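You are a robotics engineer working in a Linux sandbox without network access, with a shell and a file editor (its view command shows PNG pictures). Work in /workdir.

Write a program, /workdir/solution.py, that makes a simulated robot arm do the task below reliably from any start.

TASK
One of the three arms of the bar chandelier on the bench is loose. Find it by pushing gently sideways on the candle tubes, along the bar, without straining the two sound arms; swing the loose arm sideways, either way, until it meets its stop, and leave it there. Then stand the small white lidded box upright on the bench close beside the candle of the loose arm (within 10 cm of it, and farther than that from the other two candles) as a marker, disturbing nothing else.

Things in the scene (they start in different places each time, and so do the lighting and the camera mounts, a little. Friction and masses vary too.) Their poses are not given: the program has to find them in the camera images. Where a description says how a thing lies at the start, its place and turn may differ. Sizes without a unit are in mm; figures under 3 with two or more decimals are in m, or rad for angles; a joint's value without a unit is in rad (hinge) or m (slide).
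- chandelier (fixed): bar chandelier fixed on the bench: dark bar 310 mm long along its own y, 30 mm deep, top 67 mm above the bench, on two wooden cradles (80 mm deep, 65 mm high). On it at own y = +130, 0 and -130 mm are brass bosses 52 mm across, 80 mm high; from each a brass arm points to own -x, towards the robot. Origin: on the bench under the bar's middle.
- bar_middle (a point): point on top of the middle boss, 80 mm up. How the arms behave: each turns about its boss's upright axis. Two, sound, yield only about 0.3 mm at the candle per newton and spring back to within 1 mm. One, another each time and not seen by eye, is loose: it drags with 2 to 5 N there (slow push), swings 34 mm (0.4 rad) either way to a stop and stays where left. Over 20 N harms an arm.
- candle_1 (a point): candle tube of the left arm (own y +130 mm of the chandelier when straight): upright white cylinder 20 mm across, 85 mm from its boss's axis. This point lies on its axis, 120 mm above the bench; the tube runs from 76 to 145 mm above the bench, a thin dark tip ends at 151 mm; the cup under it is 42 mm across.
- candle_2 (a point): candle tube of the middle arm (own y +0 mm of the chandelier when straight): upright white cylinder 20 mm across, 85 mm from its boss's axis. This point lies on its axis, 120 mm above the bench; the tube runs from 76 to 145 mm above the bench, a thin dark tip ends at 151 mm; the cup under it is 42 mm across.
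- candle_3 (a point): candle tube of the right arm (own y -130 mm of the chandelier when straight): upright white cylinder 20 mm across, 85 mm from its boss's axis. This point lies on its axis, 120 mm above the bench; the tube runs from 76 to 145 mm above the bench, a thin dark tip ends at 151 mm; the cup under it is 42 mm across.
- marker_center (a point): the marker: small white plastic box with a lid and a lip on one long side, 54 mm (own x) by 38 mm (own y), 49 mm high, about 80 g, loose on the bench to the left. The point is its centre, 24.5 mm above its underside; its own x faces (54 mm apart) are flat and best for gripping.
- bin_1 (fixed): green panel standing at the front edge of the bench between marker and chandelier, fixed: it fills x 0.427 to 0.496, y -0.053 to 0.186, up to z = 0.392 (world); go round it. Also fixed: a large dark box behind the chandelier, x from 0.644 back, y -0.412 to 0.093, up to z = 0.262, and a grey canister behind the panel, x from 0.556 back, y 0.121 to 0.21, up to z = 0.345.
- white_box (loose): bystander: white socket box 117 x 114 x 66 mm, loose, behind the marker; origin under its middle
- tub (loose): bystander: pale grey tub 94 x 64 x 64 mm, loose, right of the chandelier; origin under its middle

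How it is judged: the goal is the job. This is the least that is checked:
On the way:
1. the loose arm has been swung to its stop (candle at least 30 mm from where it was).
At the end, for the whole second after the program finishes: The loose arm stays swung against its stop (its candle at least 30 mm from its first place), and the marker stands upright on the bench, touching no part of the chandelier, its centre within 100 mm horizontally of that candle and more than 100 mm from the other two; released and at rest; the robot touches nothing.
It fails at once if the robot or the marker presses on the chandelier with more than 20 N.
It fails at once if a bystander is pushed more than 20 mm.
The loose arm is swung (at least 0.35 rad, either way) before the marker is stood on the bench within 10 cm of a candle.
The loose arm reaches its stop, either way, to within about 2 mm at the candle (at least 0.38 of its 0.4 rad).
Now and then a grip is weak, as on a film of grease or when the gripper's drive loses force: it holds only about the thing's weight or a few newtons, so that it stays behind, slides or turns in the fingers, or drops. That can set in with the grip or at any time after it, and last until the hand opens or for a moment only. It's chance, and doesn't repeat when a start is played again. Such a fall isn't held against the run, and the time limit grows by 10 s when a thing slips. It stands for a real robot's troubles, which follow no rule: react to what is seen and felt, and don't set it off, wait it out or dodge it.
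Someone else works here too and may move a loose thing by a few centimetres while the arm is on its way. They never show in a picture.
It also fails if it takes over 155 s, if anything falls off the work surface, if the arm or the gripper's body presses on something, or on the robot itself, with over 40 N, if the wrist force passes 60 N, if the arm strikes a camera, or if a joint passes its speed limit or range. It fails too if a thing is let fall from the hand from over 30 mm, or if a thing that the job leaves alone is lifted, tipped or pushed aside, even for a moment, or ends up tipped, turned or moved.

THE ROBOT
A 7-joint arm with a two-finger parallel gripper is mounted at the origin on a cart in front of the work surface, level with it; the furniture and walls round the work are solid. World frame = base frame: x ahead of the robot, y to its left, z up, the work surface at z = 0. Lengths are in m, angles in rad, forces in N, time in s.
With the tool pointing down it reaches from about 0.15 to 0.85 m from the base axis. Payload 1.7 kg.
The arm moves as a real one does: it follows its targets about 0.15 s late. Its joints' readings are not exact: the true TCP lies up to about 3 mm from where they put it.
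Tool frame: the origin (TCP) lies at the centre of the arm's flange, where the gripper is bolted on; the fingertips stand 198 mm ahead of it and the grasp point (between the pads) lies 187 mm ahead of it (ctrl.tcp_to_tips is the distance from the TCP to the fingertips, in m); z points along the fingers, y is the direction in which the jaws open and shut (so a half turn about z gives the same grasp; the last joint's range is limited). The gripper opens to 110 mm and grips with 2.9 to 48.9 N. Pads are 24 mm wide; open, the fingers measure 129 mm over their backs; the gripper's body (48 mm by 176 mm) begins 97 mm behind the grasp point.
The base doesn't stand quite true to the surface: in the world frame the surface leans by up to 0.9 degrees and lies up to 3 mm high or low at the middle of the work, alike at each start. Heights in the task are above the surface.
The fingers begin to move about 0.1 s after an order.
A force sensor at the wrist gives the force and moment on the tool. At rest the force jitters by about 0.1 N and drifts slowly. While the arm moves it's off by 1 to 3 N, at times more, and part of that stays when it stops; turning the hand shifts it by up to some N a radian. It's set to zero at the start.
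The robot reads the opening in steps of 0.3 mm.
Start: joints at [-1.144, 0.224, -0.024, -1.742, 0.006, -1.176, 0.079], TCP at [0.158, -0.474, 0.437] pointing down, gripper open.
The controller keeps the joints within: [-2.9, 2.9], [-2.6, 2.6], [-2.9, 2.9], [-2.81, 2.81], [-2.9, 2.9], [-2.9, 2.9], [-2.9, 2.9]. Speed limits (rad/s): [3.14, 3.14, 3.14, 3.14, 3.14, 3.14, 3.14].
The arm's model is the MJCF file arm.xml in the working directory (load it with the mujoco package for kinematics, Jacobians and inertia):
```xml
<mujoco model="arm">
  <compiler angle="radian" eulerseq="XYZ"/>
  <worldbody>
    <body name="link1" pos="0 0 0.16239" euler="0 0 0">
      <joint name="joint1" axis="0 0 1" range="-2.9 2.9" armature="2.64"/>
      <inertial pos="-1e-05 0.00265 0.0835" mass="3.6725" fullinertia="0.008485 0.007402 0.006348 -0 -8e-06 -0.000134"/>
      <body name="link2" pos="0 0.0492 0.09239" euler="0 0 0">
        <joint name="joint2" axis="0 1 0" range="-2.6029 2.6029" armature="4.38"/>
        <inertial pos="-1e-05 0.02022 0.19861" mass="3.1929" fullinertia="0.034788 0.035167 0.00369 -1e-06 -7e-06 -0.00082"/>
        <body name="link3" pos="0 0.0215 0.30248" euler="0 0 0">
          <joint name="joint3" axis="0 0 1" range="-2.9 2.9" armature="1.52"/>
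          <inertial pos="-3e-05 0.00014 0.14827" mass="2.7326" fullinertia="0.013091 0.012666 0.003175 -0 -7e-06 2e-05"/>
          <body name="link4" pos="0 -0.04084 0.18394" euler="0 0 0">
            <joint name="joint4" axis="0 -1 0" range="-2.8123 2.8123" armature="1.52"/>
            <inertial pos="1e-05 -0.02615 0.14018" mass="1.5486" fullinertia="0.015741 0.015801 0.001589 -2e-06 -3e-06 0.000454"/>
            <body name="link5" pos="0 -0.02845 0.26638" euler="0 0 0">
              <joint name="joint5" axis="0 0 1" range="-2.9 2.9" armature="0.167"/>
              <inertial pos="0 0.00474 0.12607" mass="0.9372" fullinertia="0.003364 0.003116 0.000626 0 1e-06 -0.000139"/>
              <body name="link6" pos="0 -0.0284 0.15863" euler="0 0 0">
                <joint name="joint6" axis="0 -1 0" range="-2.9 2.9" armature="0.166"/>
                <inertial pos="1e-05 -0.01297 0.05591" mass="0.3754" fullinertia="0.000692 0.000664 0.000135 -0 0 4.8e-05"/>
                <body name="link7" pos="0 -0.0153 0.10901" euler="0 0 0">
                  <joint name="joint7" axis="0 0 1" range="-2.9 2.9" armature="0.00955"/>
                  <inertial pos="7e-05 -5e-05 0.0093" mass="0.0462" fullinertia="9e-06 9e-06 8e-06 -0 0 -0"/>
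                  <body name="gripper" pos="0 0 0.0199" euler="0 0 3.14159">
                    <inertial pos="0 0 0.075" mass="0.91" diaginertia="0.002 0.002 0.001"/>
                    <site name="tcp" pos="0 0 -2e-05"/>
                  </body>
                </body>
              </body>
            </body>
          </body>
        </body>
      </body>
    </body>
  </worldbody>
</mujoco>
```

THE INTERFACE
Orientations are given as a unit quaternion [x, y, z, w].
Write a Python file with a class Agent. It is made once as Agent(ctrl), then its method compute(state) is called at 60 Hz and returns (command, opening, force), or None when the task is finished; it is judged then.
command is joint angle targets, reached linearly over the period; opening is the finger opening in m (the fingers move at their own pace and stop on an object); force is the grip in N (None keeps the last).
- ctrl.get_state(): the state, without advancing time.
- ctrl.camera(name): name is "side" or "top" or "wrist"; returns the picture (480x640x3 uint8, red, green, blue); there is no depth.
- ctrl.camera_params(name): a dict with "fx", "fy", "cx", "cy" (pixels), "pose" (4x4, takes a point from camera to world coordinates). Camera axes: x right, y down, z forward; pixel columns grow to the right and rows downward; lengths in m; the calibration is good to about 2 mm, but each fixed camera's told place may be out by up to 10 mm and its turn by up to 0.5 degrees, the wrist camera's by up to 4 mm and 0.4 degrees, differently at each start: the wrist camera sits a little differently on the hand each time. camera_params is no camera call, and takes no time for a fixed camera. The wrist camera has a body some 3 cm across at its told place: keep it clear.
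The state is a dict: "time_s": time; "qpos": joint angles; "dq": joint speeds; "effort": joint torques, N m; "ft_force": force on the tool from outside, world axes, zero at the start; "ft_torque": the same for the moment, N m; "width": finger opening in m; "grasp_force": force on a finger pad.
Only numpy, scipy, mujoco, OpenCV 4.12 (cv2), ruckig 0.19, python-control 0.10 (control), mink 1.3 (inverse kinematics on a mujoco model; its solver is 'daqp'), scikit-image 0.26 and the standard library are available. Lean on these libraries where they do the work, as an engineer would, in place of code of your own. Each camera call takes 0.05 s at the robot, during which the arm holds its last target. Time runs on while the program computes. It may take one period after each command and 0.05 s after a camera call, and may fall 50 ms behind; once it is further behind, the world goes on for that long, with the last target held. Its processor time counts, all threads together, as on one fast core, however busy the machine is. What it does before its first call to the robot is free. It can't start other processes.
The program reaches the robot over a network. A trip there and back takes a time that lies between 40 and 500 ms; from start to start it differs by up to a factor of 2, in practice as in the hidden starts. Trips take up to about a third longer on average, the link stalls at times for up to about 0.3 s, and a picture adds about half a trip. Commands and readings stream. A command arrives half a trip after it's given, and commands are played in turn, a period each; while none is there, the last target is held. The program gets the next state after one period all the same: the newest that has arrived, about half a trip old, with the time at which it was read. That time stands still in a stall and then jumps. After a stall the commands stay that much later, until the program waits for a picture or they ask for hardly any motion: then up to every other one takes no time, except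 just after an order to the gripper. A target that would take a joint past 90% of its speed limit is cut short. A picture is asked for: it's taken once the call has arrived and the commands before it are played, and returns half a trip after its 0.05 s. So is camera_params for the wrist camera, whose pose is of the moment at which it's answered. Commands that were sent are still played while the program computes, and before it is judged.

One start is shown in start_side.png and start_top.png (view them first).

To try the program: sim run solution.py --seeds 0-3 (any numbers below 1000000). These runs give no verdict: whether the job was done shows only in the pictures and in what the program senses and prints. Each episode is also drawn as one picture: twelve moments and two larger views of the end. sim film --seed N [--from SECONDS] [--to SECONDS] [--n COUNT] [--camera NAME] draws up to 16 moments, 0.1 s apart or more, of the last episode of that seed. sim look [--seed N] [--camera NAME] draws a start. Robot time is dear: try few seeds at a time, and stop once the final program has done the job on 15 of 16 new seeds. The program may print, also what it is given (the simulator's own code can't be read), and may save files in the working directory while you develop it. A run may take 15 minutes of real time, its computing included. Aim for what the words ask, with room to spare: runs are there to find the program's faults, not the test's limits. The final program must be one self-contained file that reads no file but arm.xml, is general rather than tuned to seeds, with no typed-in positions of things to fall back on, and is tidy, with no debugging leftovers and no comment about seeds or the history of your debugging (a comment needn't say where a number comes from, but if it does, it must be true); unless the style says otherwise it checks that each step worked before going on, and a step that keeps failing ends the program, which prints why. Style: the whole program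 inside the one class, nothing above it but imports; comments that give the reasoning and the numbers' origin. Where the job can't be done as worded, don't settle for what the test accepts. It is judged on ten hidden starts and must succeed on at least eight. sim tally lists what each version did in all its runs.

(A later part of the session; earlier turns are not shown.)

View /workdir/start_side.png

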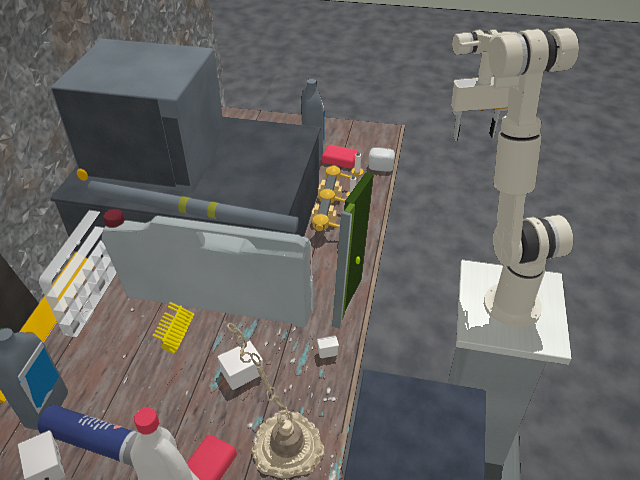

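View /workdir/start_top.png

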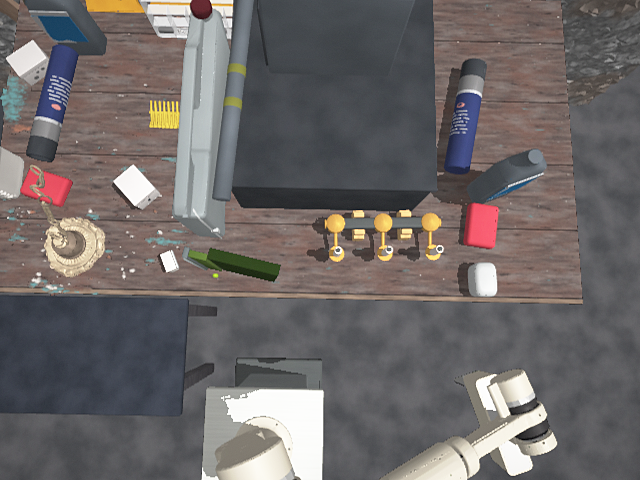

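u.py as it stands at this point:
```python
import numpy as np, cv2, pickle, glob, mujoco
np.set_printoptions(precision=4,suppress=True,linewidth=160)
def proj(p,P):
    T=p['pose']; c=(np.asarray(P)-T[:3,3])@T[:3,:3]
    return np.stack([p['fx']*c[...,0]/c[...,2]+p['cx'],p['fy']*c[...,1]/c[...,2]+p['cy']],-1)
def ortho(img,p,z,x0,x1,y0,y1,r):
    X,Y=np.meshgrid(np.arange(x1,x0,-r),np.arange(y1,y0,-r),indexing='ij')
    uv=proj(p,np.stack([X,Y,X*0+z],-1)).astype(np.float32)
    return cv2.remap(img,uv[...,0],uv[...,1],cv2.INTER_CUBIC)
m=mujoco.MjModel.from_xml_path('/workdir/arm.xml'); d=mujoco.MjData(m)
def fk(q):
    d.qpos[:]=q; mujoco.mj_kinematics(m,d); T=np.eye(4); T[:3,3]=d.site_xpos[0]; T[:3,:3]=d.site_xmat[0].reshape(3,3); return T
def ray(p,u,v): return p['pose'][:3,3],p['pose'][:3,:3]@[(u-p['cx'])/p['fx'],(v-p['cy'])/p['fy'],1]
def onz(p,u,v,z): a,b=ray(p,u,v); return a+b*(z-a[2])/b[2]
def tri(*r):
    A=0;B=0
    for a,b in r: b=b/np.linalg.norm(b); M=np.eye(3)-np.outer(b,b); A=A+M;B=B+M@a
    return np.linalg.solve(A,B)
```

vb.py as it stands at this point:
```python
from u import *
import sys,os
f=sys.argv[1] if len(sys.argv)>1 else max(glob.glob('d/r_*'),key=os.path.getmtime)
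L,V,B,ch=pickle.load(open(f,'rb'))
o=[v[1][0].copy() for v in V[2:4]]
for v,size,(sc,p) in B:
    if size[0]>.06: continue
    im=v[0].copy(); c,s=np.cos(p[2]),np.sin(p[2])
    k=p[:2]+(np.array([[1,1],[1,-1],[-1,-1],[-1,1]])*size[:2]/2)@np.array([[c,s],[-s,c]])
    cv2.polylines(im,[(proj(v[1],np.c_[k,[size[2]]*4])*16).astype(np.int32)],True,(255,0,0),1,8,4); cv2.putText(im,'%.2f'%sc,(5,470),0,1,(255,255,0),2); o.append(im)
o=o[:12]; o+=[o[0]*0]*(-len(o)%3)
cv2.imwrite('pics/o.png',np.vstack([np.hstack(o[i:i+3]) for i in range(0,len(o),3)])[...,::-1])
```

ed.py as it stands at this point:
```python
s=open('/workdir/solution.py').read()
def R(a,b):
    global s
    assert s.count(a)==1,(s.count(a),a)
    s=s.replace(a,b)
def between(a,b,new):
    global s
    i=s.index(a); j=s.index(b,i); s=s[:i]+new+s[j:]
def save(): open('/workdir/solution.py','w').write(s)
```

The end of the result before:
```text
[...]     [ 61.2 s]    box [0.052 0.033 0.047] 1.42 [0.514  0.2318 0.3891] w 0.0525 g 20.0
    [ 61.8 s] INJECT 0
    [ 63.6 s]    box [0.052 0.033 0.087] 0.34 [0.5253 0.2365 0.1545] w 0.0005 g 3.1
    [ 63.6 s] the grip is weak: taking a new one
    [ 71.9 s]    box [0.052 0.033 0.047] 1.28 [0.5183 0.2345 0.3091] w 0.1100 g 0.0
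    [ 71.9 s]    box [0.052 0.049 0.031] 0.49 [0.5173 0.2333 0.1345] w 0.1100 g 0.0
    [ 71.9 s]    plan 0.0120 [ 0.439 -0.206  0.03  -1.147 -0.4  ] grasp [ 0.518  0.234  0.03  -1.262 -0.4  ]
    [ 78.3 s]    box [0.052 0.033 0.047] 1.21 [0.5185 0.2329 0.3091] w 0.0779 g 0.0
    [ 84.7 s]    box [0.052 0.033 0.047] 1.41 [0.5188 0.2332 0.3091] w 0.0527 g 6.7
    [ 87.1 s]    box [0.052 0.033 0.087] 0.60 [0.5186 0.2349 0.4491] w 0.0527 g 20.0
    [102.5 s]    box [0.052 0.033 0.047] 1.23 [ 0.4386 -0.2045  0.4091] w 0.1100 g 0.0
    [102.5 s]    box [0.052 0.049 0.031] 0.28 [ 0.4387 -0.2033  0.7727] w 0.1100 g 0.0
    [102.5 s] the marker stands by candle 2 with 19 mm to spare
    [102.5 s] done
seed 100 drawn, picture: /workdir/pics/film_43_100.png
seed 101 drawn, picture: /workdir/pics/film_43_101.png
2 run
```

```bash
cd /workdir; python - <<'E'
from u import *
g=lambda q:(lambda T:T[:3,3]+.187*T[:3,2])(fk(q))
L,V,B,ch=pickle.load(open('d/r_576_202.pkl','rb'))
i=np.argmax([np.linalg.norm(l[0]['ft_force']) for l in L]); print(L[i][0]['time_s'],L[i][0]['ft_force'])
for st,p,h,o in L[::10]:
  if 61.7<st['time_s']<63 or 83<st['time_s']<88: print(round(st['time_s'],2),p,(g(st['qpos'])-p[:3])*1e3,st['ft_force'].round(1),round(st['width'],4),round(st['grasp_force'],1))
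L,V,B,ch=pickle.load(open('d/r_570_211.pkl','rb'))
for st,p,h,o in L[::45]:
  if 96<st['time_s']: print(round(st['time_s'],2),p,st['qpos'].round(2),st['ft_force'].round(1),h)
E
python vb.py d/r_576_202.pkl
```

View /workdir/pics/o.png

```text
98.075 [-6.9602  2.5461 19.0862]
61.86 [ 0.5136  0.2328  0.0411 -1.1817 -0.4   ] [  0.0151   0.0648 -10.9933] [-0.1 -0.6 -0.9] 0.0525 20.0
62.02 [ 0.5136  0.2328  0.0511 -1.1817 -0.4   ] [  0.0129   0.0651 -20.9884] [-0.  -0.6 -0.7] 0.0525 20.0
62.19 [ 0.5136  0.2328  0.061  -1.1817 -0.4   ] [ -0.7742  -0.7917 -28.6005] [-1.  -0.3 -2.5] 0.0525 20.0
62.36 [ 0.5136  0.2328  0.0684 -1.1817 -0.4   ] [ -0.2963  -0.5747 -26.6905] [-0.6 -1.  -0.4] 0.0578 0.0
62.52 [ 0.5136  0.2328  0.0701 -1.1817 -0.4   ] [  0.1486  -0.323  -17.9093] [-0.5 -0.1 -1.6] 0.058 0.0
62.69 [ 0.5136  0.2328  0.0701 -1.1817 -0.4   ] [ 0.1127 -0.4639 -8.253 ] [ 0.1 -1.4 -0.7] 0.0443 0.1
62.86 [ 0.5136  0.2328  0.0701 -1.1817 -0.4   ] [ 0.2301 -0.2606 -1.6663] [-0.7 -1.3  0.3] 0.018 0.3
83.03 [ 0.5183  0.2345  0.0301 -1.2617 -0.4   ] [-0.0628  0.032   7.4504] [-0.4  0.9 -1.1] 0.0779 0.0
83.2 [ 0.5183  0.2345  0.0301 -1.2617 -0.4   ] [-0.0212 -0.0025  2.5069] [ 0.4 -0.5 -1. ] 0.0779 0.0
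83.37 [ 0.5183  0.2345  0.0301 -1.2617 -0.4   ] [-0.1331 -0.0912  0.0648] [ 0.  -0.4 -0.6] 0.0779 0.0
83.53 [ 0.5183  0.2345  0.0301 -1.2617 -0.4   ] [-0.0049  0.0141  0.0187] [-0.3 -0.3 -0.5] 0.0779 0.0
83.7 [ 0.5183  0.2345  0.0301 -1.2617 -0.4   ] [0.0093 0.032  0.0154] [-0.2 -0.3 -0.8] 0.0769 0.0
83.87 [ 0.5183  0.2345  0.0301 -1.2617 -0.4   ] [0.0108 0.0344 0.0153] [-0.1 -0.5 -0.6] 0.0541 0.0
84.03 [ 0.5183  0.2345  0.0301 -1.2617 -0.4   ] [0.0254 0.0341 0.0107] [-0.2 -0.6 -0.8] 0.0525 20.0
85.04 [ 0.5183  0.2345  0.0301 -1.2617 -0.4   ] [ 0.0185  0.032  -0.0196] [-0.1 -0.5 -0.9] 0.0527 6.7
85.21 [ 0.5183  0.2345  0.0322 -1.2617 -0.4   ] [ 0.0173  0.0332 -2.1495] [-0.1 -0.6 -1. ] 0.0527 6.7
85.38 [ 0.5183  0.2345  0.0401 -1.2617 -0.4   ] [  0.0168   0.0313 -10.0195] [-0.2 -0.4 -1. ] 0.0527 6.7
85.54 [ 0.5183  0.2345  0.0501 -1.2617 -0.4   ] [  0.016    0.0343 -19.9961] [-0.2 -0.6 -0.9] 0.0527 6.7
85.71 [ 0.5183  0.2345  0.06   -1.2617 -0.4   ] [ -0.5487  -0.7016 -28.2227] [ 0.  -0.1 -2.2] 0.0527 6.7
85.88 [ 0.5183  0.2345  0.0679 -1.2617 -0.4   ] [ -0.5654  -0.7442 -27.5083] [-0.3  0.8 -1.3] 0.053 6.7
86.04 [ 0.5183  0.2345  0.07   -1.2617 -0.4   ] [  0.0379  -0.3147 -19.0509] [ 0.  -0.2 -0.7] 0.0527 20.0
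86.21 [ 0.5183  0.2345  0.0701 -1.2617 -0.4   ] [ 0.1789 -0.3188 -9.1451] [-0.1 -0.6 -2.1] 0.0527 20.0
86.38 [ 0.5183  0.2345  0.0701 -1.2617 -0.4   ] [ 0.3047 -0.2085 -2.0796] [ 0.1 -0.7 -1.2] 0.0527 20.0
86.54 [ 0.5183  0.2345  0.0701 -1.2617 -0.4   ] [ 0.0502 -0.0903 -0.2818] [-0.1 -0.3 -1.5] 0.0527 20.0
98.06 [0.5022 0.3062 0.0934 0.3891 0.4   ] [ 0.58  0.81 -0.   -1.33  0.07 -1.4   0.16] [-1.2  1.8 -1.4] True
98.81 [0.4993 0.3062 0.2038 0.3891 0.4   ] [ 0.58  0.76 -0.   -1.3   0.07 -1.47  0.17] [-2.1  1.4 -1.9] True
99.56 [0.3364 0.3062 0.2186 0.3891 0.4   ] [ 0.59  0.65 -0.   -1.25  0.08 -1.64  0.19] [-0.8  0.9  0.8] True
100.31 [0.26   0.1062 0.2186 0.3891 0.4   ] [ 0.77  0.36 -0.   -1.68  0.15 -1.47  0.34] [-1.   1.5 -1.4] True
101.06 [ 0.26   -0.1431  0.2186  0.0951  0.4   ] [ 0.37  0.06 -0.   -2.08 -0.01 -1.4  -0.01] [ 2.4  0.5 -2.8] True
101.81 [ 0.3032 -0.1381  0.2186 -0.6663  0.4   ] [-0.27  0.1  -0.   -2.04 -0.08 -1.39 -0.17] [-0.1  0.   0.1] True
102.56 [ 0.4262 -0.1234  0.2092 -0.6663  0.4   ] [-0.38  0.21 -0.   -1.89  0.11 -1.42  0.25] [ 0.8  1.3 -1.7] True
103.31 [ 0.4308 -0.1229  0.1007 -0.6663  0.4   ] [-0.29  0.41 -0.   -1.68  0.15 -1.43  0.33] [-0.2  1.6 -1.2] True
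104.06 [ 0.4308 -0.1229  0.0706 -0.6663  0.4   ] [-0.29  0.55 -0.   -1.77  0.16 -1.21  0.3 ] [ 0.8  0.9 -2.7] True
104.81 [ 0.4308 -0.1229  0.0681 -0.6663  0.4   ] [-0.29  0.57 -0.   -1.77  0.16 -1.17  0.29] [ 0.2  0.9 -1.3] True
105.56 [ 0.4308 -0.1229  0.0646 -0.6663  0.4   ] [-0.29  0.58 -0.   -1.78  0.16 -1.17  0.29] [ 0.   0.6 -1.2] True
106.31 [ 0.4308 -0.1229  0.0614 -0.6663  0.4   ] [-0.29  0.58 -0.   -1.78  0.16 -1.16  0.29] [ 0.2  0.9 -1.1] True
107.06 [ 0.4308 -0.1229  0.0583 -0.6663  0.4   ] [-0.29  0.59 -0.   -1.78  0.16 -1.16  0.29] [-0.3  0.5 -0.8] True
107.81 [ 0.4308 -0.1229  0.0548 -0.6663  0.4   ] [-0.29  0.59 -0.   -1.78  0.16 -1.15  0.29] [ 0.4  0.9 -1.1] True
108.56 [ 0.4308 -0.1229  0.0508 -0.6663  0.4   ] [-0.29  0.6  -0.   -1.78  0.16 -1.14  0.29] [ 0.   1.3 -1. ] True
109.31 [ 0.4308 -0.1229  0.0471 -0.6663  0.4   ] [-0.29  0.6  -0.   -1.78  0.16 -1.13  0.28] [ 0.5  0.6 -1.6] True
110.06 [ 0.4308 -0.1229  0.0436 -0.6663  0.4   ] [-0.29  0.61 -0.   -1.78  0.16 -1.13  0.28] [-0.   0.9 -1.2] True
110.81 [ 0.4308 -0.1229  0.0404 -0.6663  0.4   ] [-0.29  0.61 -0.   -1.79  0.16 -1.12  0.28] [ 0.3  0.9 -1.3] True
111.56 [ 0.4308 -0.1229  0.0382 -0.6663  0.4   ] [-0.29  0.62 -0.   -1.79  0.16 -1.11  0.28] [ 0.4  0.7 -1.1] True
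112.31 [ 0.4308 -0.1229  0.0362 -0.6663  0.4   ] [-0.29  0.62  0.   -1.79  0.16 -1.11  0.28] [-0.3  1.  -1.1] True
113.06 [ 0.4308 -0.1229  0.0342 -0.6663  0.4   ] [-0.29  0.63  0.   -1.79  0.16 -1.11  0.28] [ 0.1  1.  -1.5] True
113.81 [ 0.4308 -0.1229  0.0342 -0.6663  0.4   ] [-0.29  0.63  0.   -1.79  0.16 -1.1   0.28] [0.3 0.8 1.5] False
114.56 [ 0.4308 -0.1229  0.0342 -0.6663  0.4   ] [-0.29  0.63  0.   -1.79  0.16 -1.1   0.28] [ 0.   1.  -0.8] False
115.31 [ 0.4308 -0.1229  0.0562 -0.6663  0.4   ] [-0.29  0.63 -0.   -1.79  0.16 -1.1   0.28] [ 0.   0.9 -0.5] False
116.06 [ 0.4306 -0.1228  0.0785 -0.6875  0.3941] [-0.29  0.58 -0.   -1.78  0.16 -1.16  0.29] [-0.3  0.3 -1. ] False
116.81 [ 0.4243 -0.1182  0.1539 -1.5081  0.1673] [-0.3   0.53 -0.   -1.79  0.18 -1.16  0.37] [ 0.6 -1.2 -1.3] False
117.56 [ 0.4238 -0.1178  0.1596 -1.5708  0.15  ] [-0.28  0.24 -0.   -1.96  0.18 -1.    1.16] [ 0.2 -1.   0.6] False
118.31 [ 0.4238 -0.1178  0.1596 -1.5708  0.15  ] [-0.28  0.24 -0.   -1.96  0.17 -0.99  1.19] [ 0.1 -0.4 -0.4] False
```

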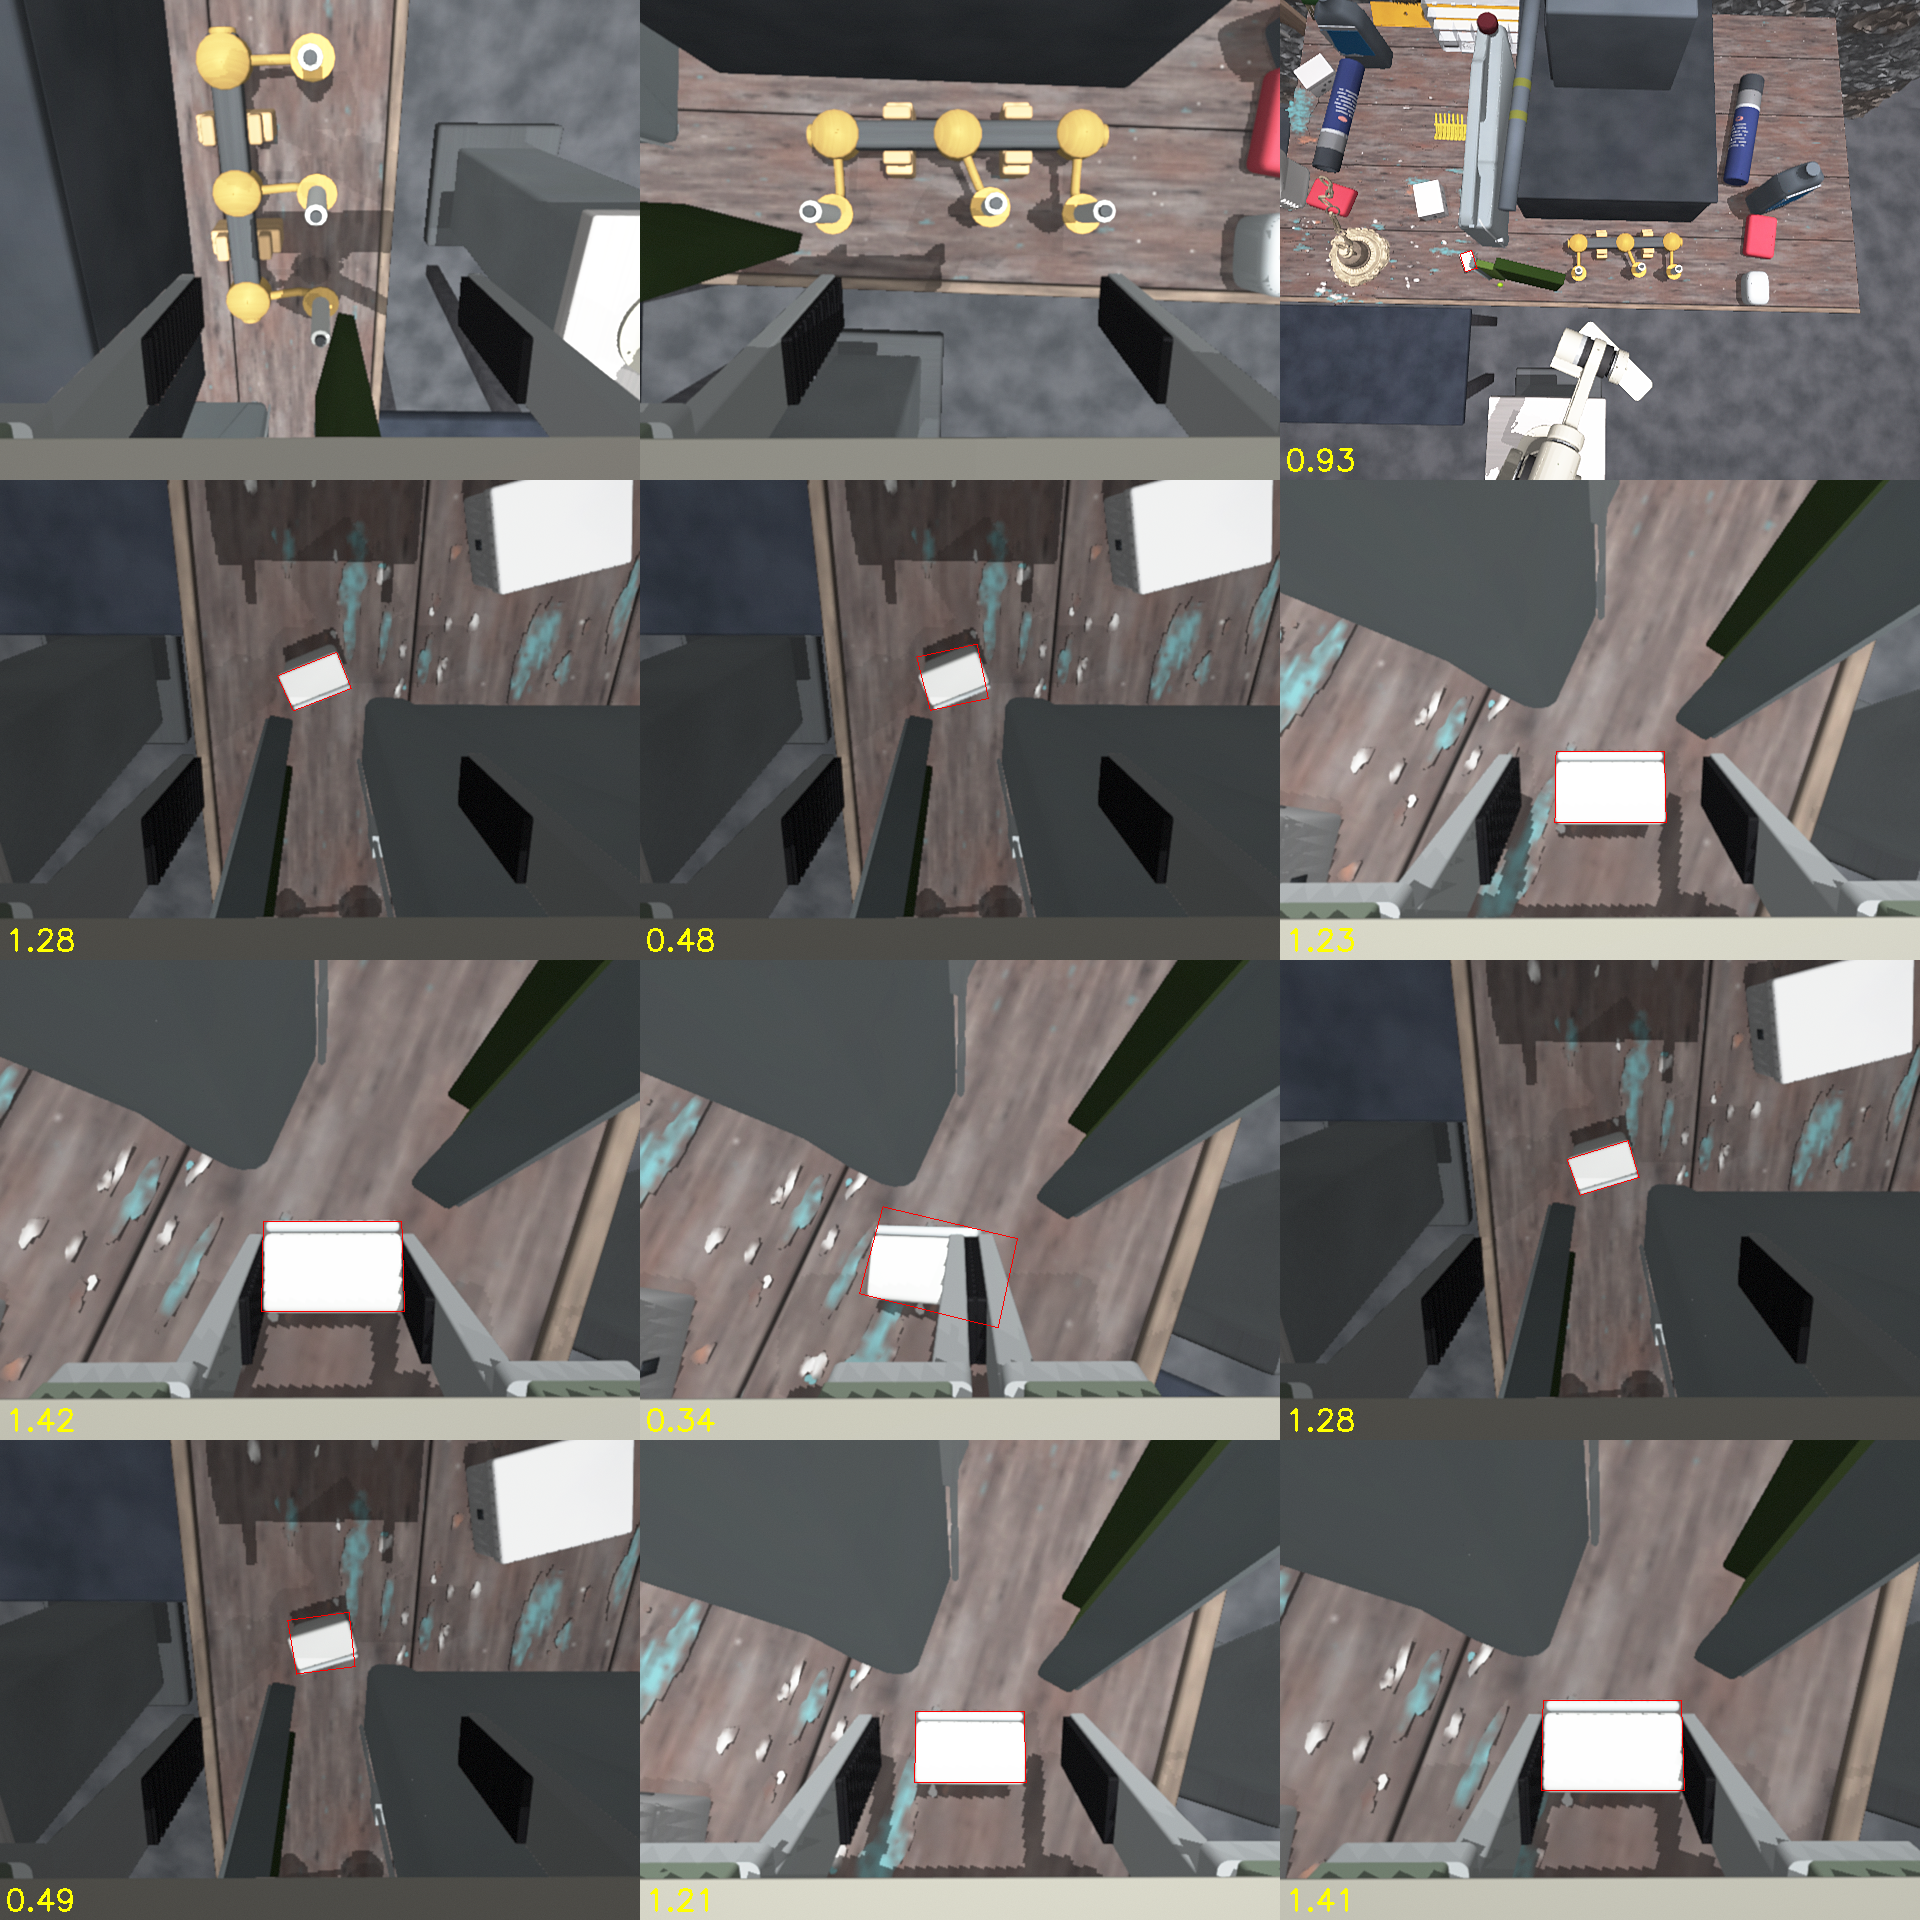

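```bash
cd /workdir; python - <<'E'
from ed import *
R('''        lifted = yield from self.sight_marker(gripped, 0.012, self.pose[2] - low[2])
        if (lifted is None or np.linalg.norm(lifted[:2] - gripped[:2]) > 0.002 or self.lost()
                or self.state["grasp_force"] < self.GRIP / 2):
''','''        view, _ = yield from self.wrist_view()
        # If its lid fits better 10 mm lower than where the hand has brought it, it has slid.
        (score, lifted), (score_if_slid, _) = (
            self.fit_marker(view, gripped, 0.012, np.add(self.MARKER_TOP, (0, 0, self.pose[2] - low[2] - slid)))
            for slid in (0.0, 0.010))
        if (score < max(self.SEEN, score_if_slid) or np.linalg.norm(lifted[:2] - gripped[:2]) > 0.002
                or self.lost() or self.state["grasp_force"] < self.GRIP / 2):
''')
R("def sight_marker(self, guess, reach, lift=0.0):","def sight_marker(self, guess, reach):")
R("reach, np.add(self.MARKER_TOP, (0, 0, lift)))","reach, self.MARKER_TOP)")
save()
from u import *
import os
from solution import Agent
a=Agent(None)
for f in sorted(glob.glob('d/r_*'),key=os.path.getmtime)[-14:]:
  L,V,B,ch=pickle.load(open(f,'rb'))
  for v,size,(sc,p) in B:
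    if size[0]<.06 and size[2]>.07: print(f,[round(float(a.fit_marker(v,p,.012,(.052,.033,size[2]-s))[0]),2) for s in (-.005,0,.005,.01,.015,.02)])
E
cat solution.py
```

```text
d/r_492_235.pkl [1.18, 1.37, 1.38, 1.31, 0.86, 0.59]
d/r_508_224.pkl [1.24, 1.45, 1.44, 1.3, 1.09, 0.64]
d/r_587_364.pkl [0.71, 1.06, 1.1, 0.99, 0.55, 0.44]
d/r_550_192.pkl [1.2, 1.49, 1.37, 1.06, 0.71, 0.46]
d/r_591_282.pkl [1.3, 1.56, 1.56, 1.38, 0.79, 0.78]
d/r_603_276.pkl [0.68, 0.96, 1.0, 0.88, 0.6, 0.45]
d/r_583_343.pkl [1.07, 1.27, 1.29, 1.22, 0.84, 0.58]
d/r_578_343.pkl [0.78, 1.06, 1.1, 1.0, 0.66, 0.44]
d/r_587_200.pkl [1.33, 1.5, 1.49, 1.43, 0.97, 0.62]
d/r_570_211.pkl [0.79, 1.29, 1.33, 0.99, 0.76, 0.54]
d/r_581_382.pkl [0.77, 1.07, 1.09, 0.98, 0.55, 0.45]
d/r_576_202.pkl [0.27, 0.34, 0.4, 0.43, 0.44, 0.45]
d/r_576_202.pkl [0.41, 0.6, 1.24, 1.4, 1.36, 1.16]
import heapq
import itertools
from collections import deque

import cv2
import mink
import mujoco
import numpy as np
from scipy import interpolate, ndimage, optimize
from scipy.spatial.transform import Rotation


class Agent:
    """Finds the chandelier's loose arm by touch, swings it to its stop and marks it.

    The job is one generator (`job`) that yields once per control period.
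    A hand pose is (x, y, z, yaw, lean): the grasp point, the heading of the wrist camera's
    side of the hand, and the hand's lean to that side, about the axis of the jaws.
    A thing's place is (x, y, yaw).  A view is (picture, camera parameters).
    """

    # From the task description.
    DT = 1 / 60
    GRASP_AHEAD = 0.187
    OPEN = 0.110
    JOINT_RANGE = np.array([2.9, 2.6, 2.9, 2.81, 2.9, 2.9, 2.9])
    BOSS_Y = (0.130, 0.0, -0.130)
    ARM = 0.085
    STOP = 0.4
    NEAR = 0.100
    TIP_Z = 0.148                       # middle of a candle's dark tip (145 to 151 mm)
    MARKER = (0.054, 0.038, 0.049)
    TUB = (0.094, 0.064, 0.064)

    # Measured in wrist pictures.
    MARKER_TOP = (0.052, 0.033, 0.049)  # lid and lip as seen from above, and their height
    WHITE_BOX = (0.092, 0.070, 0.066)   # the socket box along its own edges
    SEEN = 0.5                          # `find_box` gives a box that is there some 0.8 to 1.6
    BENCH_EDGE = 0.397
    # The bench in front of the tall fixed things, as (x from, x to, y from, y to).
    BENCH = (0.39, 0.66, -0.72, 0.48)

    # Pushing.  7 N is above the loose arm's 5 N drag and about a third of the harmful 20 N.
    FIRM = 7.0
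    STIFFNESS = 4000.0                  # N/m, measured with a finger against a sound candle
    SERVO = 6000.0                      # N/m, measured: a loaded arm stays this far behind its target
    PUSH_Z = 0.133                      # fingertips some 23 mm below the top of the tube
    PUSH_GAP = 0.008                    # three times the error expected of a candle's place
    ABOVE_CANDLES = 0.19

    # Gripping.  The pads hold the marker above its centre, so it hangs upright in a weak grip.
    GRASP_Z = 0.032
    HOVER_Z = 0.078                     # fingertips over 10 mm above the marker's lid
    CARRY_Z = 0.072                     # low, yet the fingers would pass over a fallen marker
    GRIP = 20.0
    GRASP_OPENING = 0.078
    RELEASE_OPENING = 0.063
    LEANS = (0.0, 0.2, -0.2, 0.4, -0.4)

    # Planning.  Sight and joint readings are each good to about 3 mm, so 12 mm is ample.
    AMPLE = 0.012
    FAR = 0.025                         # gaps beyond this aren't measured

    def __init__(self, ctrl):
        self.ctrl = ctrl
        cv2.setNumThreads(1)
        arm = mujoco.MjModel.from_xml_path("arm.xml")
        self.config = mink.Configuration(arm)
        self.reach_task = mink.FrameTask("tcp", "site", 1.0, 1.0)
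        self.elbow_task = mink.PostureTask(arm, np.array([1, 1, 20, 1, 1, 1, 1]) * 1e-3)
        self.build_scene()
        self.steps = self.job()
        self.state = None
        self.forces = deque(maxlen=12)
        self.opening = self.OPEN
        self.q = self.pose = self.mount = self.lens = None
        self.chandelier = None
        self.level = 0.0                # height of the bench under the chandelier
        self.swings = np.zeros(3)       # each arm's turn, positive towards own +y
        self.holding = False

    def compute(self, state):
        self.state = state
        self.forces.append(np.array(state["ft_force"]))
        try:
            next(self.steps)
        except StopIteration:
            return None
        except RuntimeError as reason:
            self.say(f"giving up: {reason}")
            return None
        return self.q, self.opening, self.GRIP

    def say(self, text):
        print(f"[{self.state['time_s']:5.1f} s] {text}")

    # ------------------------------------------------------------------ the job

    def job(self):
        self.q = np.array(self.state["qpos"])
        tool = self.tool_frame(self.q)
        self.pose = np.r_[self.grasp_point(self.q), np.arctan2(tool[1, 0], tool[0, 0]), 0.0]
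        self.lens = self.ctrl.camera_params("wrist")
        self.mount = np.linalg.inv(tool) @ self.lens["pose"]

        yield from self.survey()
        loose = yield from self.find_and_swing()
        yield from self.mark(loose)
        self.say("done")

    def survey(self):
        """Places the chandelier roughly from the top camera, then finely from the wrist."""
        top = self.fixed_view("top")
        rough = self.chandelier = self.find_chandelier(top)
        self.update_scene()
        # Views from opposite headings and one leaning tell the camera's true seat on the hand
        # apart from the chandelier's place.
        sightings = []
        turned_back = np.arctan2(rough[1], rough[0]) - 2.55     # nearly as far as joint 7 goes
        for yaw, lean in ((rough[2], -0.2), (turned_back, -0.1), (-np.pi / 2, 0.15)):
            view, tool = yield from self.view_candles(yaw, lean)
            for i in range(3):
                pixel = self.find_tip(view, self.candle(i), 0.04)
                if pixel is not None:
                    sightings.append((i, tool, pixel))
        self.adjust(sightings)
        self.top_error = self.chandelier[:2] - rough[:2]
        self.update_scene()
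        self.find_bystanders(top)
        self.say(f"chandelier at {np.round(self.chandelier, 3)}")

    def find_and_swing(self):
        """Tries the arms until one yields, and returns its index once it is seen at its stop."""
        # The left arm stands nearest the panel, so it comes last.  Should none yield, the
        # second round pushes a little harder, still under half of what harms an arm.
        for firm, i in itertools.product((self.FIRM, self.FIRM + 2), (2, 1, 0)):
            side, lean = self.choose_push(i)
            if not (yield from self.push(i, side, lean, firm)):
                continue
            yield from self.measure_swing(i)
            if side * self.swings[i] < self.STOP - 0.015:
                # It may have stuck on the way, or the picture erred (by up to 0.02 rad).
                yield from self.push(i, side, lean, firm + 2)
                yield from self.measure_swing(i)
                if side * self.swings[i] < self.STOP - 0.03:
                    raise RuntimeError(f"arm {i + 1} yields but doesn't reach its stop")
            return i
        raise RuntimeError("none of the three arms yields")

    def mark(self, loose):
        """Fetches the marker and stands it by the loose arm, until it is seen standing there."""
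        marker = yield from self.search_marker()
        for _ in range(6):
            guess = yield from self.fetch_and_place(marker, loose)
            marker = None if guess is None else (yield from self.inspect_marker(guess))
            if marker is None:
                marker = yield from self.search_marker()
            margin = self.placed_margin(marker, loose)
            if margin > 0.001:
                self.say(f"the marker stands by candle {loose + 1} with {1000 * margin:.0f} mm to spare")
                return
        raise RuntimeError("the marker isn't in place after six tries")

    # ------------------------------------------------------------------ pushing

    def push_pose(self, i, side, lean, swing):
        """The pose in which the side of the shut fingers just touches candle i."""
        # With the jaws across the bar the hand is narrow along it, and the camera faces away
        # from the panel.  A leaning finger (24 mm wide) meets the tube's rim when it leans
        # the way it pushes, and meets the tube with its tip otherwise.
        if side * lean < 0:
            stand_off = 0.010 + 0.012 / np.cos(lean) + (0.145 - self.PUSH_Z) * abs(np.tan(lean))
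        else:
            stand_off = 0.010 + 0.012 * np.cos(lean) + 0.0115 * abs(np.sin(lean))
        xy = self.candle(i, swing) - side * stand_off * self.along_bar()[:2]
        return np.r_[xy, self.PUSH_Z + self.level, self.chandelier[2] - np.pi / 2, lean]

    def choose_push(self, i):
        """The side and lean that leave most room for the push and for the marker after it."""
        options = []
        for side in (1, -1):
            for_push, lean = -np.inf, None
            for trial in (0.0, 0.2, 0.35, 0.5):
                start = self.push_pose(i, side, trial, 0.0)
                start[:3] -= side * self.PUSH_GAP * self.along_bar()
                end = self.push_pose(i, side, trial, side * self.STOP)
                poses = [start, end] + [self.at_height(p, self.ABOVE_CANDLES) for p in (start, end)]
                room = min(self.arm_room(p, 0.0, touching=i) for p in poses)
                room = min(room, 1.5 * self.AMPLE) - 0.002 * trial
                if room > for_push:
                    for_push, lean = room, trial
            self.swings[i] = side * self.STOP
            self.update_scene()
            for_swing = self.swing_room(i)
            for_marker = self.plan_placing(i)[0]
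            self.swings[i] = 0.0
            self.update_scene()
            # A clear push comes first: without it there is nothing to mark.
            options.append((min(for_push, for_swing) > 0.002,
                            min(for_push, for_swing, for_marker), side, lean))
        clear, _, side, lean = max(options)
        if not clear:
            raise RuntimeError(f"no room to push candle {i + 1}")
        return side, lean

    def push(self, i, side, lean, firm):
        """Pushes candle i along the bar until it resists firmly.  True if it gave way."""
        direction = side * self.along_bar()
        begun = self.ARM * np.sin(side * self.swings[i])
        to_stop = self.ARM * np.sin(self.STOP) - begun
        gap = self.PUSH_GAP

        def path(run):
            """Follows the candle's arc, so that the finger doesn't rub across the tube."""
            across = np.clip(begun + run - gap, begun, begun + to_stop)
            pose = self.push_pose(i, side, lean, side * np.arcsin(across / self.ARM))
            pose[:3] += (begun + run - gap - across) * direction
            return pose

        def allowed(run, force):
            """Orders run ahead of the readings only so far that even a sound arm or the stop
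            would feel at most 2.5 N more than `firm`, however late the readings are."""
            free = gap + to_stop - 0.005 if run > gap + 0.007 else gap - 0.004
            return max(free, run + force / self.SERVO + (firm + 2.5 - force) / self.STIFFNESS)

        yield from self.travel(self.at_height(path(0), self.ABOVE_CANDLES), 0.0)
        yield from self.move_fingers(0.0)
        yield from self.slide(path(0), 0.08)
        run, force = yield from self.creep(path, direction, gap + to_stop + 0.008, 0.007, firm, allowed)
        back = path(run)
        back[:3] -= gap * direction
        yield from self.slide(back, 0.04)
        yielded = run > gap + 0.008
        if yielded:
            self.swings[i] = side * np.arcsin(min(begun + run - gap, begun + to_stop) / self.ARM)
            self.update_scene()
        yield from self.slide(self.at_height(back, self.ABOVE_CANDLES), 0.12)
        self.say(f"candle {i + 1}: moved about {1000 * (run - gap):.0f} mm, then {force:.1f} N")
        return yielded

    def measure_swing(self, i):
        """Measures arm i's turn against the two sound candles in one picture."""
        for yaw in (self.chandelier[2], -np.pi / 2):
            view, _ = yield from self.view_candles(yaw, -0.2)
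            pixels = [self.find_tip(view, self.candle(k), 0.03 if k == i else 0.008) for k in range(3)]
            if any(pixel is None for pixel in pixels):
                continue
            tips = [self.on_plane(view, pixel, self.TIP_Z + self.level) for pixel in pixels]
            a, b = (k for k in range(3) if k != i)
            # The sound pair gives the picture's origin, heading and scale along the bar.
            span = tips[b] - tips[a]
            share = (tips[i] - tips[a]) @ span / (span @ span)
            own_y = self.BOSS_Y[a] + share * (self.BOSS_Y[b] - self.BOSS_Y[a])
            swing = np.arcsin((own_y - self.BOSS_Y[i]) / self.ARM)
            if np.linalg.norm(tips[i] - self.candle(i, swing)) > 0.005:
                continue                # off the candle's arc, so something else was seen
            self.swings[i] = swing
            self.update_scene()
            self.say(f"arm {i + 1} is the loose one, now turned {self.swings[i]:+.3f} rad")
            return
        raise RuntimeError("can't see all three candles to check the swing")

    # ------------------------------------------------------------------ the marker

    def search_marker(self):
        """Finds the marker anywhere on the bench: a fixed camera suggests, the wrist confirms."""
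        # Drawn back on the right of the panel, the arm hides nothing on the bench.
        yield from self.travel(np.array([0.28, -0.15, 0.22, -np.pi / 4, 0.0]), self.OPEN)
        views = self.fixed_view("top"), self.fixed_view("side")
        self.find_bystanders(views[0])
        for view in views:
            score, guess = self.find_box(view, self.MARKER_TOP, self.BENCH, 0.002, 0.004)
            if score > self.SEEN:
                marker = yield from self.inspect_marker(guess)
                if marker is not None:
                    return marker
        raise RuntimeError("the marker isn't to be seen standing on the bench")

    def inspect_marker(self, guess):
        """Looks at the marker from as straight above as there is room for."""
        target = np.r_[guess[:2], self.MARKER[2]]
        # Left of the panel the camera is best turned to the left, and to the right on its right.
        outward = np.sign(guess[1]) * np.pi / 2
        poses = [self.aim(target, yaw, lean, distance)
                 for lean in (-0.1, 0.15, 0.4) for distance in (0.28, 0.36) for yaw in (outward, 0.0)]
        poses.sort(key=lambda p: -min(self.arm_room(p, self.OPEN), 0.02))
        reachable = (p for p in poses if self.route(self.pose, p, self.state["width"], False) is not None)
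        yield from self.travel(next(reachable, poses[0]), self.OPEN)
        view, _ = yield from self.wrist_view()
        score, place = self.fit_marker(view, guess, 0.07, self.MARKER_TOP)
        length, depth, height = self.MARKER_TOP
< truncated lines 305-752 >
...l")
        block(world, False, (0.644, 1.0), (-0.412, 0.093), (0, 0.262))      # dark box
        block(world, False, (0.556, 1.0), (0.121, 0.21), (0, 0.345))        # canister
        block(world, False, (0.550, 0.68), (-0.65, -0.537), (0, 0.04))      # red tin
        rod(world, False, (0.533, 0.555, 0), (0.533, 0.555, 0.035), 0.095)  # lamp: foot, body, chain
        rod(world, False, (0.533, 0.555, 0), (0.533, 0.555, 0.13), 0.045)
        rod(world, False, (0.533, 0.555, 0.12), (0.655, 0.49, 0.36), 0.035)
        rod(world, False, (0, 0, 0), (0, 0, 0.45), 0.10)                    # the robot's own base

        def movable(name):
            return world.add_body(name=name, mocap=True, pos=[0, 0, -2])

        bar = movable("bar")
        block(bar, False, (-0.015, 0.015), (-0.158, 0.158), (0, 0.067))
        for y in (-0.062, 0.062):
            block(bar, False, (-0.04, 0.04), (y - 0.017, y + 0.017), (0, 0.065))
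        for i in range(3):
            arm = movable(f"arm{i}")
            rod(arm, False, (0, 0, 0), (0, 0, 0.08), 0.026)
            block(arm, False, (-self.ARM, 0), (-0.005, 0.005), (0.03, 0.075))
            rod(arm, False, (-self.ARM, 0, 0.045), (-self.ARM, 0, 0.076), 0.021, f"cup{i}")
            rod(arm, False, (-self.ARM, 0, 0.076), (-self.ARM, 0, 0.151), 0.010, f"tube{i}")
        box(movable("tub"), False, self.TUB, 0.003)
        box(movable("white_box"), False, self.WHITE_BOX, 0.003)

        self.model = spec.compile()
        self.model.opt.disableflags |= int(mujoco.mjtDisableBit.mjDSBL_MULTICCD)
        self.data = mujoco.MjData(self.model)

    def put(self, name, place):
        index = self.model.body(name).mocapid[0]
        self.data.mocap_pos[index], self.data.mocap_quat[index] = np.split(self.standing_at(place), [3])

    def standing_at(self, place, lift=0.0):
        return np.array([place[0], place[1], self.level + lift, np.cos(place[2] / 2), 0, 0, np.sin(place[2] / 2)])

    def update_scene(self):
        self.put("bar", self.chandelier)
        for i, y in enumerate(self.BOSS_Y):
            boss = self.chandelier[:2] + y * self.along_bar()[:2]
            self.put(f"arm{i}", np.r_[boss, self.chandelier[2] - self.swings[i]])

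    def room(self, pose=None, opening=0.0, q=None, marker=None, lift=0.0, touching=None):
        """The least gap between the scene and whichever of hand, arm and marker are given.

        The gap between the fingers and candle number `touching` doesn't count.
        """
        qpos = self.data.qpos
        qpos[:7] = 0.0 if q is None else q
        qpos[7:10], qpos[14:16] = (0, 0, 3), opening / 2
        if pose is not None:
            turn = self.orientation(pose[3], pose[4])
            qpos[7:10] = pose[:3] - self.GRASP_AHEAD * turn[:, 2]
            mujoco.mju_mat2Quat(qpos[10:14], turn.ravel())
        qpos[16:] = (0, 0, 4, 1, 0, 0, 0) if marker is None else self.standing_at(marker, lift)
        mujoco.mj_kinematics(self.model, self.data)
        mujoco.mj_collision(self.model, self.data)
        gaps = self.data.contact.dist
        if touching is not None:
            meant = [self.model.geom(name).id for name in (f"tube{touching}", "finger1", "finger-1")]
            gaps = gaps[~np.isin(self.data.contact.geom, meant).all(axis=1)]
        return gaps.min(initial=self.FAR)

    def arm_room(self, pose, opening, touching=None):
        """As `room`, with the arm solved for too."""
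        q = self.solve(pose)
        return -np.inf if q is None else self.room(pose, opening, q, touching=touching)

    def swing_room(self, i):
        """The least gap from arm i's cup and tube to the panel and the tub."""
        mujoco.mj_kinematics(self.model, self.data)
        parts = [self.model.geom(f"{name}{i}").id for name in ("cup", "tube")]
        others = self.model.geom("panel").id, self.model.body("tub").geomadr[0]
        return min(mujoco.mj_geomDistance(self.model, self.data, part, other, self.FAR, None)
                   for part in parts for other in others)

    # ------------------------------------------------------------------ moving

    @staticmethod
    def orientation(yaw, lean):
        cy, sy, cl, sl = np.cos(yaw), np.sin(yaw), np.cos(lean), np.sin(lean)
        return np.array([[cy * cl, sy, -cy * sl], [sy * cl, -cy, -sy * sl], [-sl, 0, -cl]])

    @staticmethod
    def within_wrist_range(yaw, xy):
        """The same heading, within half a turn of the arm's bearing, where joint 7 is at zero."""
        bearing = np.arctan2(xy[1], xy[0])
        return bearing + (yaw - bearing + np.pi) % (2 * np.pi) - np.pi

    def at_height(self, pose, z):
        return np.r_[pose[:2], z + self.level, pose[3:]]

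    def tool_frame(self, q):
        self.config.update(np.asarray(q))
        return self.config.get_transform_frame_to_world("tcp", "site").as_matrix()

    def grasp_point(self, q):
        return (self.tool_frame(q) @ [0, 0, self.GRASP_AHEAD, 1])[:3]

    def solve(self, pose, q=None, spare=0.12):
        """Joint angles for the pose, elbow up and near q; None if not reached with range to spare."""
        if q is None:
            bearing = np.arctan2(pose[1], pose[0])
            q = np.array([bearing, 0.4, 0, -1.9, 0, -0.9, bearing - pose[3]])
        turn = self.orientation(pose[3], pose[4])
        self.reach_task.set_target(mink.SE3.from_rotation_and_translation(
            mink.SO3.from_matrix(turn), pose[:3] - self.GRASP_AHEAD * turn[:, 2]))
        self.config.update(q)
        for _ in range(8):
            self.elbow_task.set_target(self.config.q * [1, 1, 0, 1, 1, 1, 1])
            self.config.integrate_inplace(mink.solve_ik(
                self.config, [self.reach_task, self.elbow_task], 1.0, "daqp", 1e-8, limits=[]), 1.0)
            if np.linalg.norm(self.reach_task.compute_error(self.config)) < 5e-5:
                q = self.config.q.copy()
                # Joint 6 stays bent: with a straight wrist, joints 5 and 7 would have to spin.
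                return q if np.all(np.abs(q) < self.JOINT_RANGE - spare) and q[5] < -0.2 - spare else None
        return None

    def smooth(self, corners, speeds, ramp=0.25):
        """Poses, one a period, along straight legs at the given speeds, with corners rounded."""
        corners = np.array(corners)
        legs = np.diff(corners, axis=0)
        # Turning is held to 1.5 rad/s, and leaning, which swings the whole wrist, to 0.6 rad/s.
        spans = np.max([np.linalg.norm(legs[:, :3], axis=1) / speeds, np.abs(legs[:, 3]) / 1.5,
                        np.abs(legs[:, 4]) / 0.6], axis=0)
        knots = np.r_[0, np.cumsum(spans + 1e-6)]
        times = np.arange(-ramp, knots[-1] + ramp + 2 * self.DT, self.DT)
        poses = np.column_stack([np.interp(times, knots, column) for column in corners.T])
        for _ in range(2):
            poses = ndimage.uniform_filter1d(poses, int(ramp / self.DT) | 1, axis=0, mode="nearest")
        return poses

    def ways(self, start, goal):
        """Ways from start to goal as (corners, speeds), quickest and lowest first."""
        lowest = max(min(start[2], goal[2]) - self.level, self.CARRY_Z)
        heights = [lowest] + [z for z in (0.13, self.ABOVE_CANDLES + 0.03, 0.30) if z > lowest + 0.01]
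        if np.linalg.norm(goal[:2] - start[:2]) < 0.1 or lowest > 0.15:
            yield [start, goal], [0.25 if lowest > 0.15 else 0.12]
        for z in heights:
            first, last = (self.at_height(p, max(z, p[2] - self.level)) for p in (start, goal))
            if start[1] * goal[1] > 0:
                yield [start, first, last, goal], [0.15, 0.25 if z > 0.15 else 0.12, 0.15]
            # Round the front of the panel, leaving and entering the chandelier along its arms.
            for lane, turn in itertools.product((0.35, 0.32, 0.29, 0.26), ("during", "after", "before")):
                out, back = (p + (lane - p[0]) * np.array([1, np.tan(self.chandelier[2]) * (p[1] < 0), 0, 0, 0])
                             for p in (first, last))
                middle = {"during": (out + back) / 2, "after": np.r_[back[:3], out[3:]],
                          "before": np.r_[out[:3], back[3:]]}[turn]
                if turn == "during" or abs(goal[3] - start[3]) > 0.5:
                    yield [start, first, out, middle, back, last, goal], [0.15, 0.25, 0.45, 0.45, 0.18, 0.15]

    def route(self, start, goal, opening, holding):
        """The poses along the first way that is amply clear, else the clearest; None if all are blocked."""
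        def gap(pose, q):
            if q is None:
                return -np.inf
            marker = np.r_[pose[:2], pose[3] + np.pi / 2] if holding else None
            return self.room(pose, opening, q, marker, pose[2] - self.level - self.GRASP_Z)

        ends = [(pose, gap(pose, self.solve(pose))) for pose in (start, goal)]
        best, best_poses = -np.inf, None
        for corners, speeds in self.ways(start, goal):
            poses = self.smooth(corners, speeds)
            spare, q = np.inf, None
            for pose in poses[::4]:
                q = self.solve(pose, q)
                # 20 mm is asked for on the way; near an end, where the hand is slow, a little
                # less than that end has itself.
                need = min([0.02] + [min(has - 0.002, 0.01) for end, has in ends
                                     if np.linalg.norm(pose[:2] - end[:2]) < 0.1])
                have = gap(pose, q)
                spare = min(spare, have - need if have > min(need, need / 2) else -np.inf)
                if spare <= best:
                    break
            if spare > best:
                best, best_poses = spare, poses
            if best >= 0:
                break
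        return best_poses

    def travel(self, goal, opening):
        """Goes to the goal by a clear route, and has the fingers at `opening` there."""
        # They move on the way, unless the hand starts close to something.
        early = self.holding or self.room(self.pose, opening) >= self.AMPLE
        width = max(self.state["width"], opening) if early else self.state["width"]
        poses = self.route(self.pose, goal, width, self.holding)
        if poses is None:
            raise RuntimeError(f"no clear route to {np.round(goal, 3)}")
        if early:
            self.opening = opening
        yield from self.follow(poses)
        if not early:
            yield from self.move_fingers(opening)

    def slide(self, goal, speed):
        yield from self.follow(self.smooth([self.pose, goal], [speed], 0.2))

    def joints_for(self, pose, q):
        q = self.solve(pose, q, spare=0.04)
        if q is None:
            raise RuntimeError(f"{np.round(pose, 3)} is out of reach")
        return q

    def command(self, pose):
        self.pose, self.q = pose, self.joints_for(pose, self.q)

    def follow(self, poses):
        """Plays the poses.  Brakes along the path if the marker is lost or something is struck."""
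        joints = np.array(list(itertools.accumulate(
            poses[1:], lambda q, pose: self.joints_for(pose, q), initial=self.q)))
        track = interpolate.make_interp_spline(np.arange(len(poses)), np.hstack([poses, joints]), k=1)
        # Slowed as a whole if a joint would pass 2.2 rad/s, 70 % of its limit.
        rate = 1 / max(1.0, np.abs(np.diff(joints, axis=0)).max() / (2.2 * self.DT))
        resting = np.mean(self.forces, axis=0)
        index, braking, struck = 0.0, False, False
        while rate > 0 and index < len(poses) - 1:
            # Well above the few newtons by which the sensor is off in motion.
            struck = struck or np.linalg.norm(self.forces[-1] - resting) > 14
            braking = braking or struck or self.lost()
            index = min(index + rate, len(poses) - 1)
            rate -= braking * self.DT / 0.25
            self.pose, self.q = np.split(track(index), [5])
            yield
        if struck:
            raise RuntimeError("the hand struck something")

    def settle(self):
        """Waits until the readings, which come late, show the arm at rest on its target."""
        calm = 0
        for period in range(300):
            # After two seconds, the sag of an arm that leans lightly on something will do.
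            tolerance = 0.0015 if period < 120 else 0.008
            calm = calm + 1 if np.abs(self.state["qpos"] - self.q).max() < tolerance else 0
            if calm > 6:
                return
            yield
        raise RuntimeError("the arm doesn't come to rest on its target")

    def move_fingers(self, opening):
        """Orders an opening, and waits until it is read or the fingers have stopped on something."""
        self.opening = opening
        began = self.state["width"]
        widths = deque(maxlen=12)
        for _ in range(180):
            time = self.state["time_s"]
            yield
            if self.state["time_s"] > time:
                widths.append(self.state["width"])
            stopped = len(widths) == widths.maxlen and np.ptp(widths) < 0.0005
            if stopped and (abs(widths[-1] - opening) < 0.002 or abs(widths[-1] - began) > 0.004):
                return

    def creep(self, path, direction, length, speed, firm, allowed):
        """Moves along path(run) until `firm` newtons resist.  Returns the run read, and the force.

        allowed(run, force) is how far orders may go, given the latest readings.
        """
        yield from self.settle()
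        for _ in range(6):
            yield
        # Motion shifts the sensor's zero, so it is taken afresh at rest.
        zero = np.mean(self.forces, axis=0)
        origin = path(0.0)[:3]
        ordered = read_at = 0.0
        for _ in range(round(30 / self.DT)):
            felt = np.mean(list(self.forces)[-3:], axis=0) - zero
            force = -felt @ direction
            run = (self.grasp_point(self.state["qpos"]) - origin) @ direction
            if force > firm or np.linalg.norm(felt) > firm + 4 or run > length - 0.0015:
                return run, force
            # While readings keep coming, 1 mm/s is safe in any case, and lets the force build up.
            least = ordered + 0.001 * self.DT * (self.state["time_s"] > read_at)
            read_at = self.state["time_s"]
            ordered = min(length, max(least, min(ordered + speed * self.DT, allowed(run, force))))
            self.command(path(ordered))
            yield
        raise RuntimeError("a slow move neither met anything nor came to its end")

    def descend(self, depth, speed, firm, lead):
        """Creeps straight down, orders at most lead(run) ahead, and rests on what it meets."""
        start = self.pose.copy()

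        def path(run):
            return start - [0, 0, run, 0, 0]

        run, force = yield from self.creep(path, np.array([0, 0, -1.0]), depth, speed, firm,
                                           lambda run, _: run + lead(run))
        if force > firm:
            self.command(path(run))
        return run, force
```

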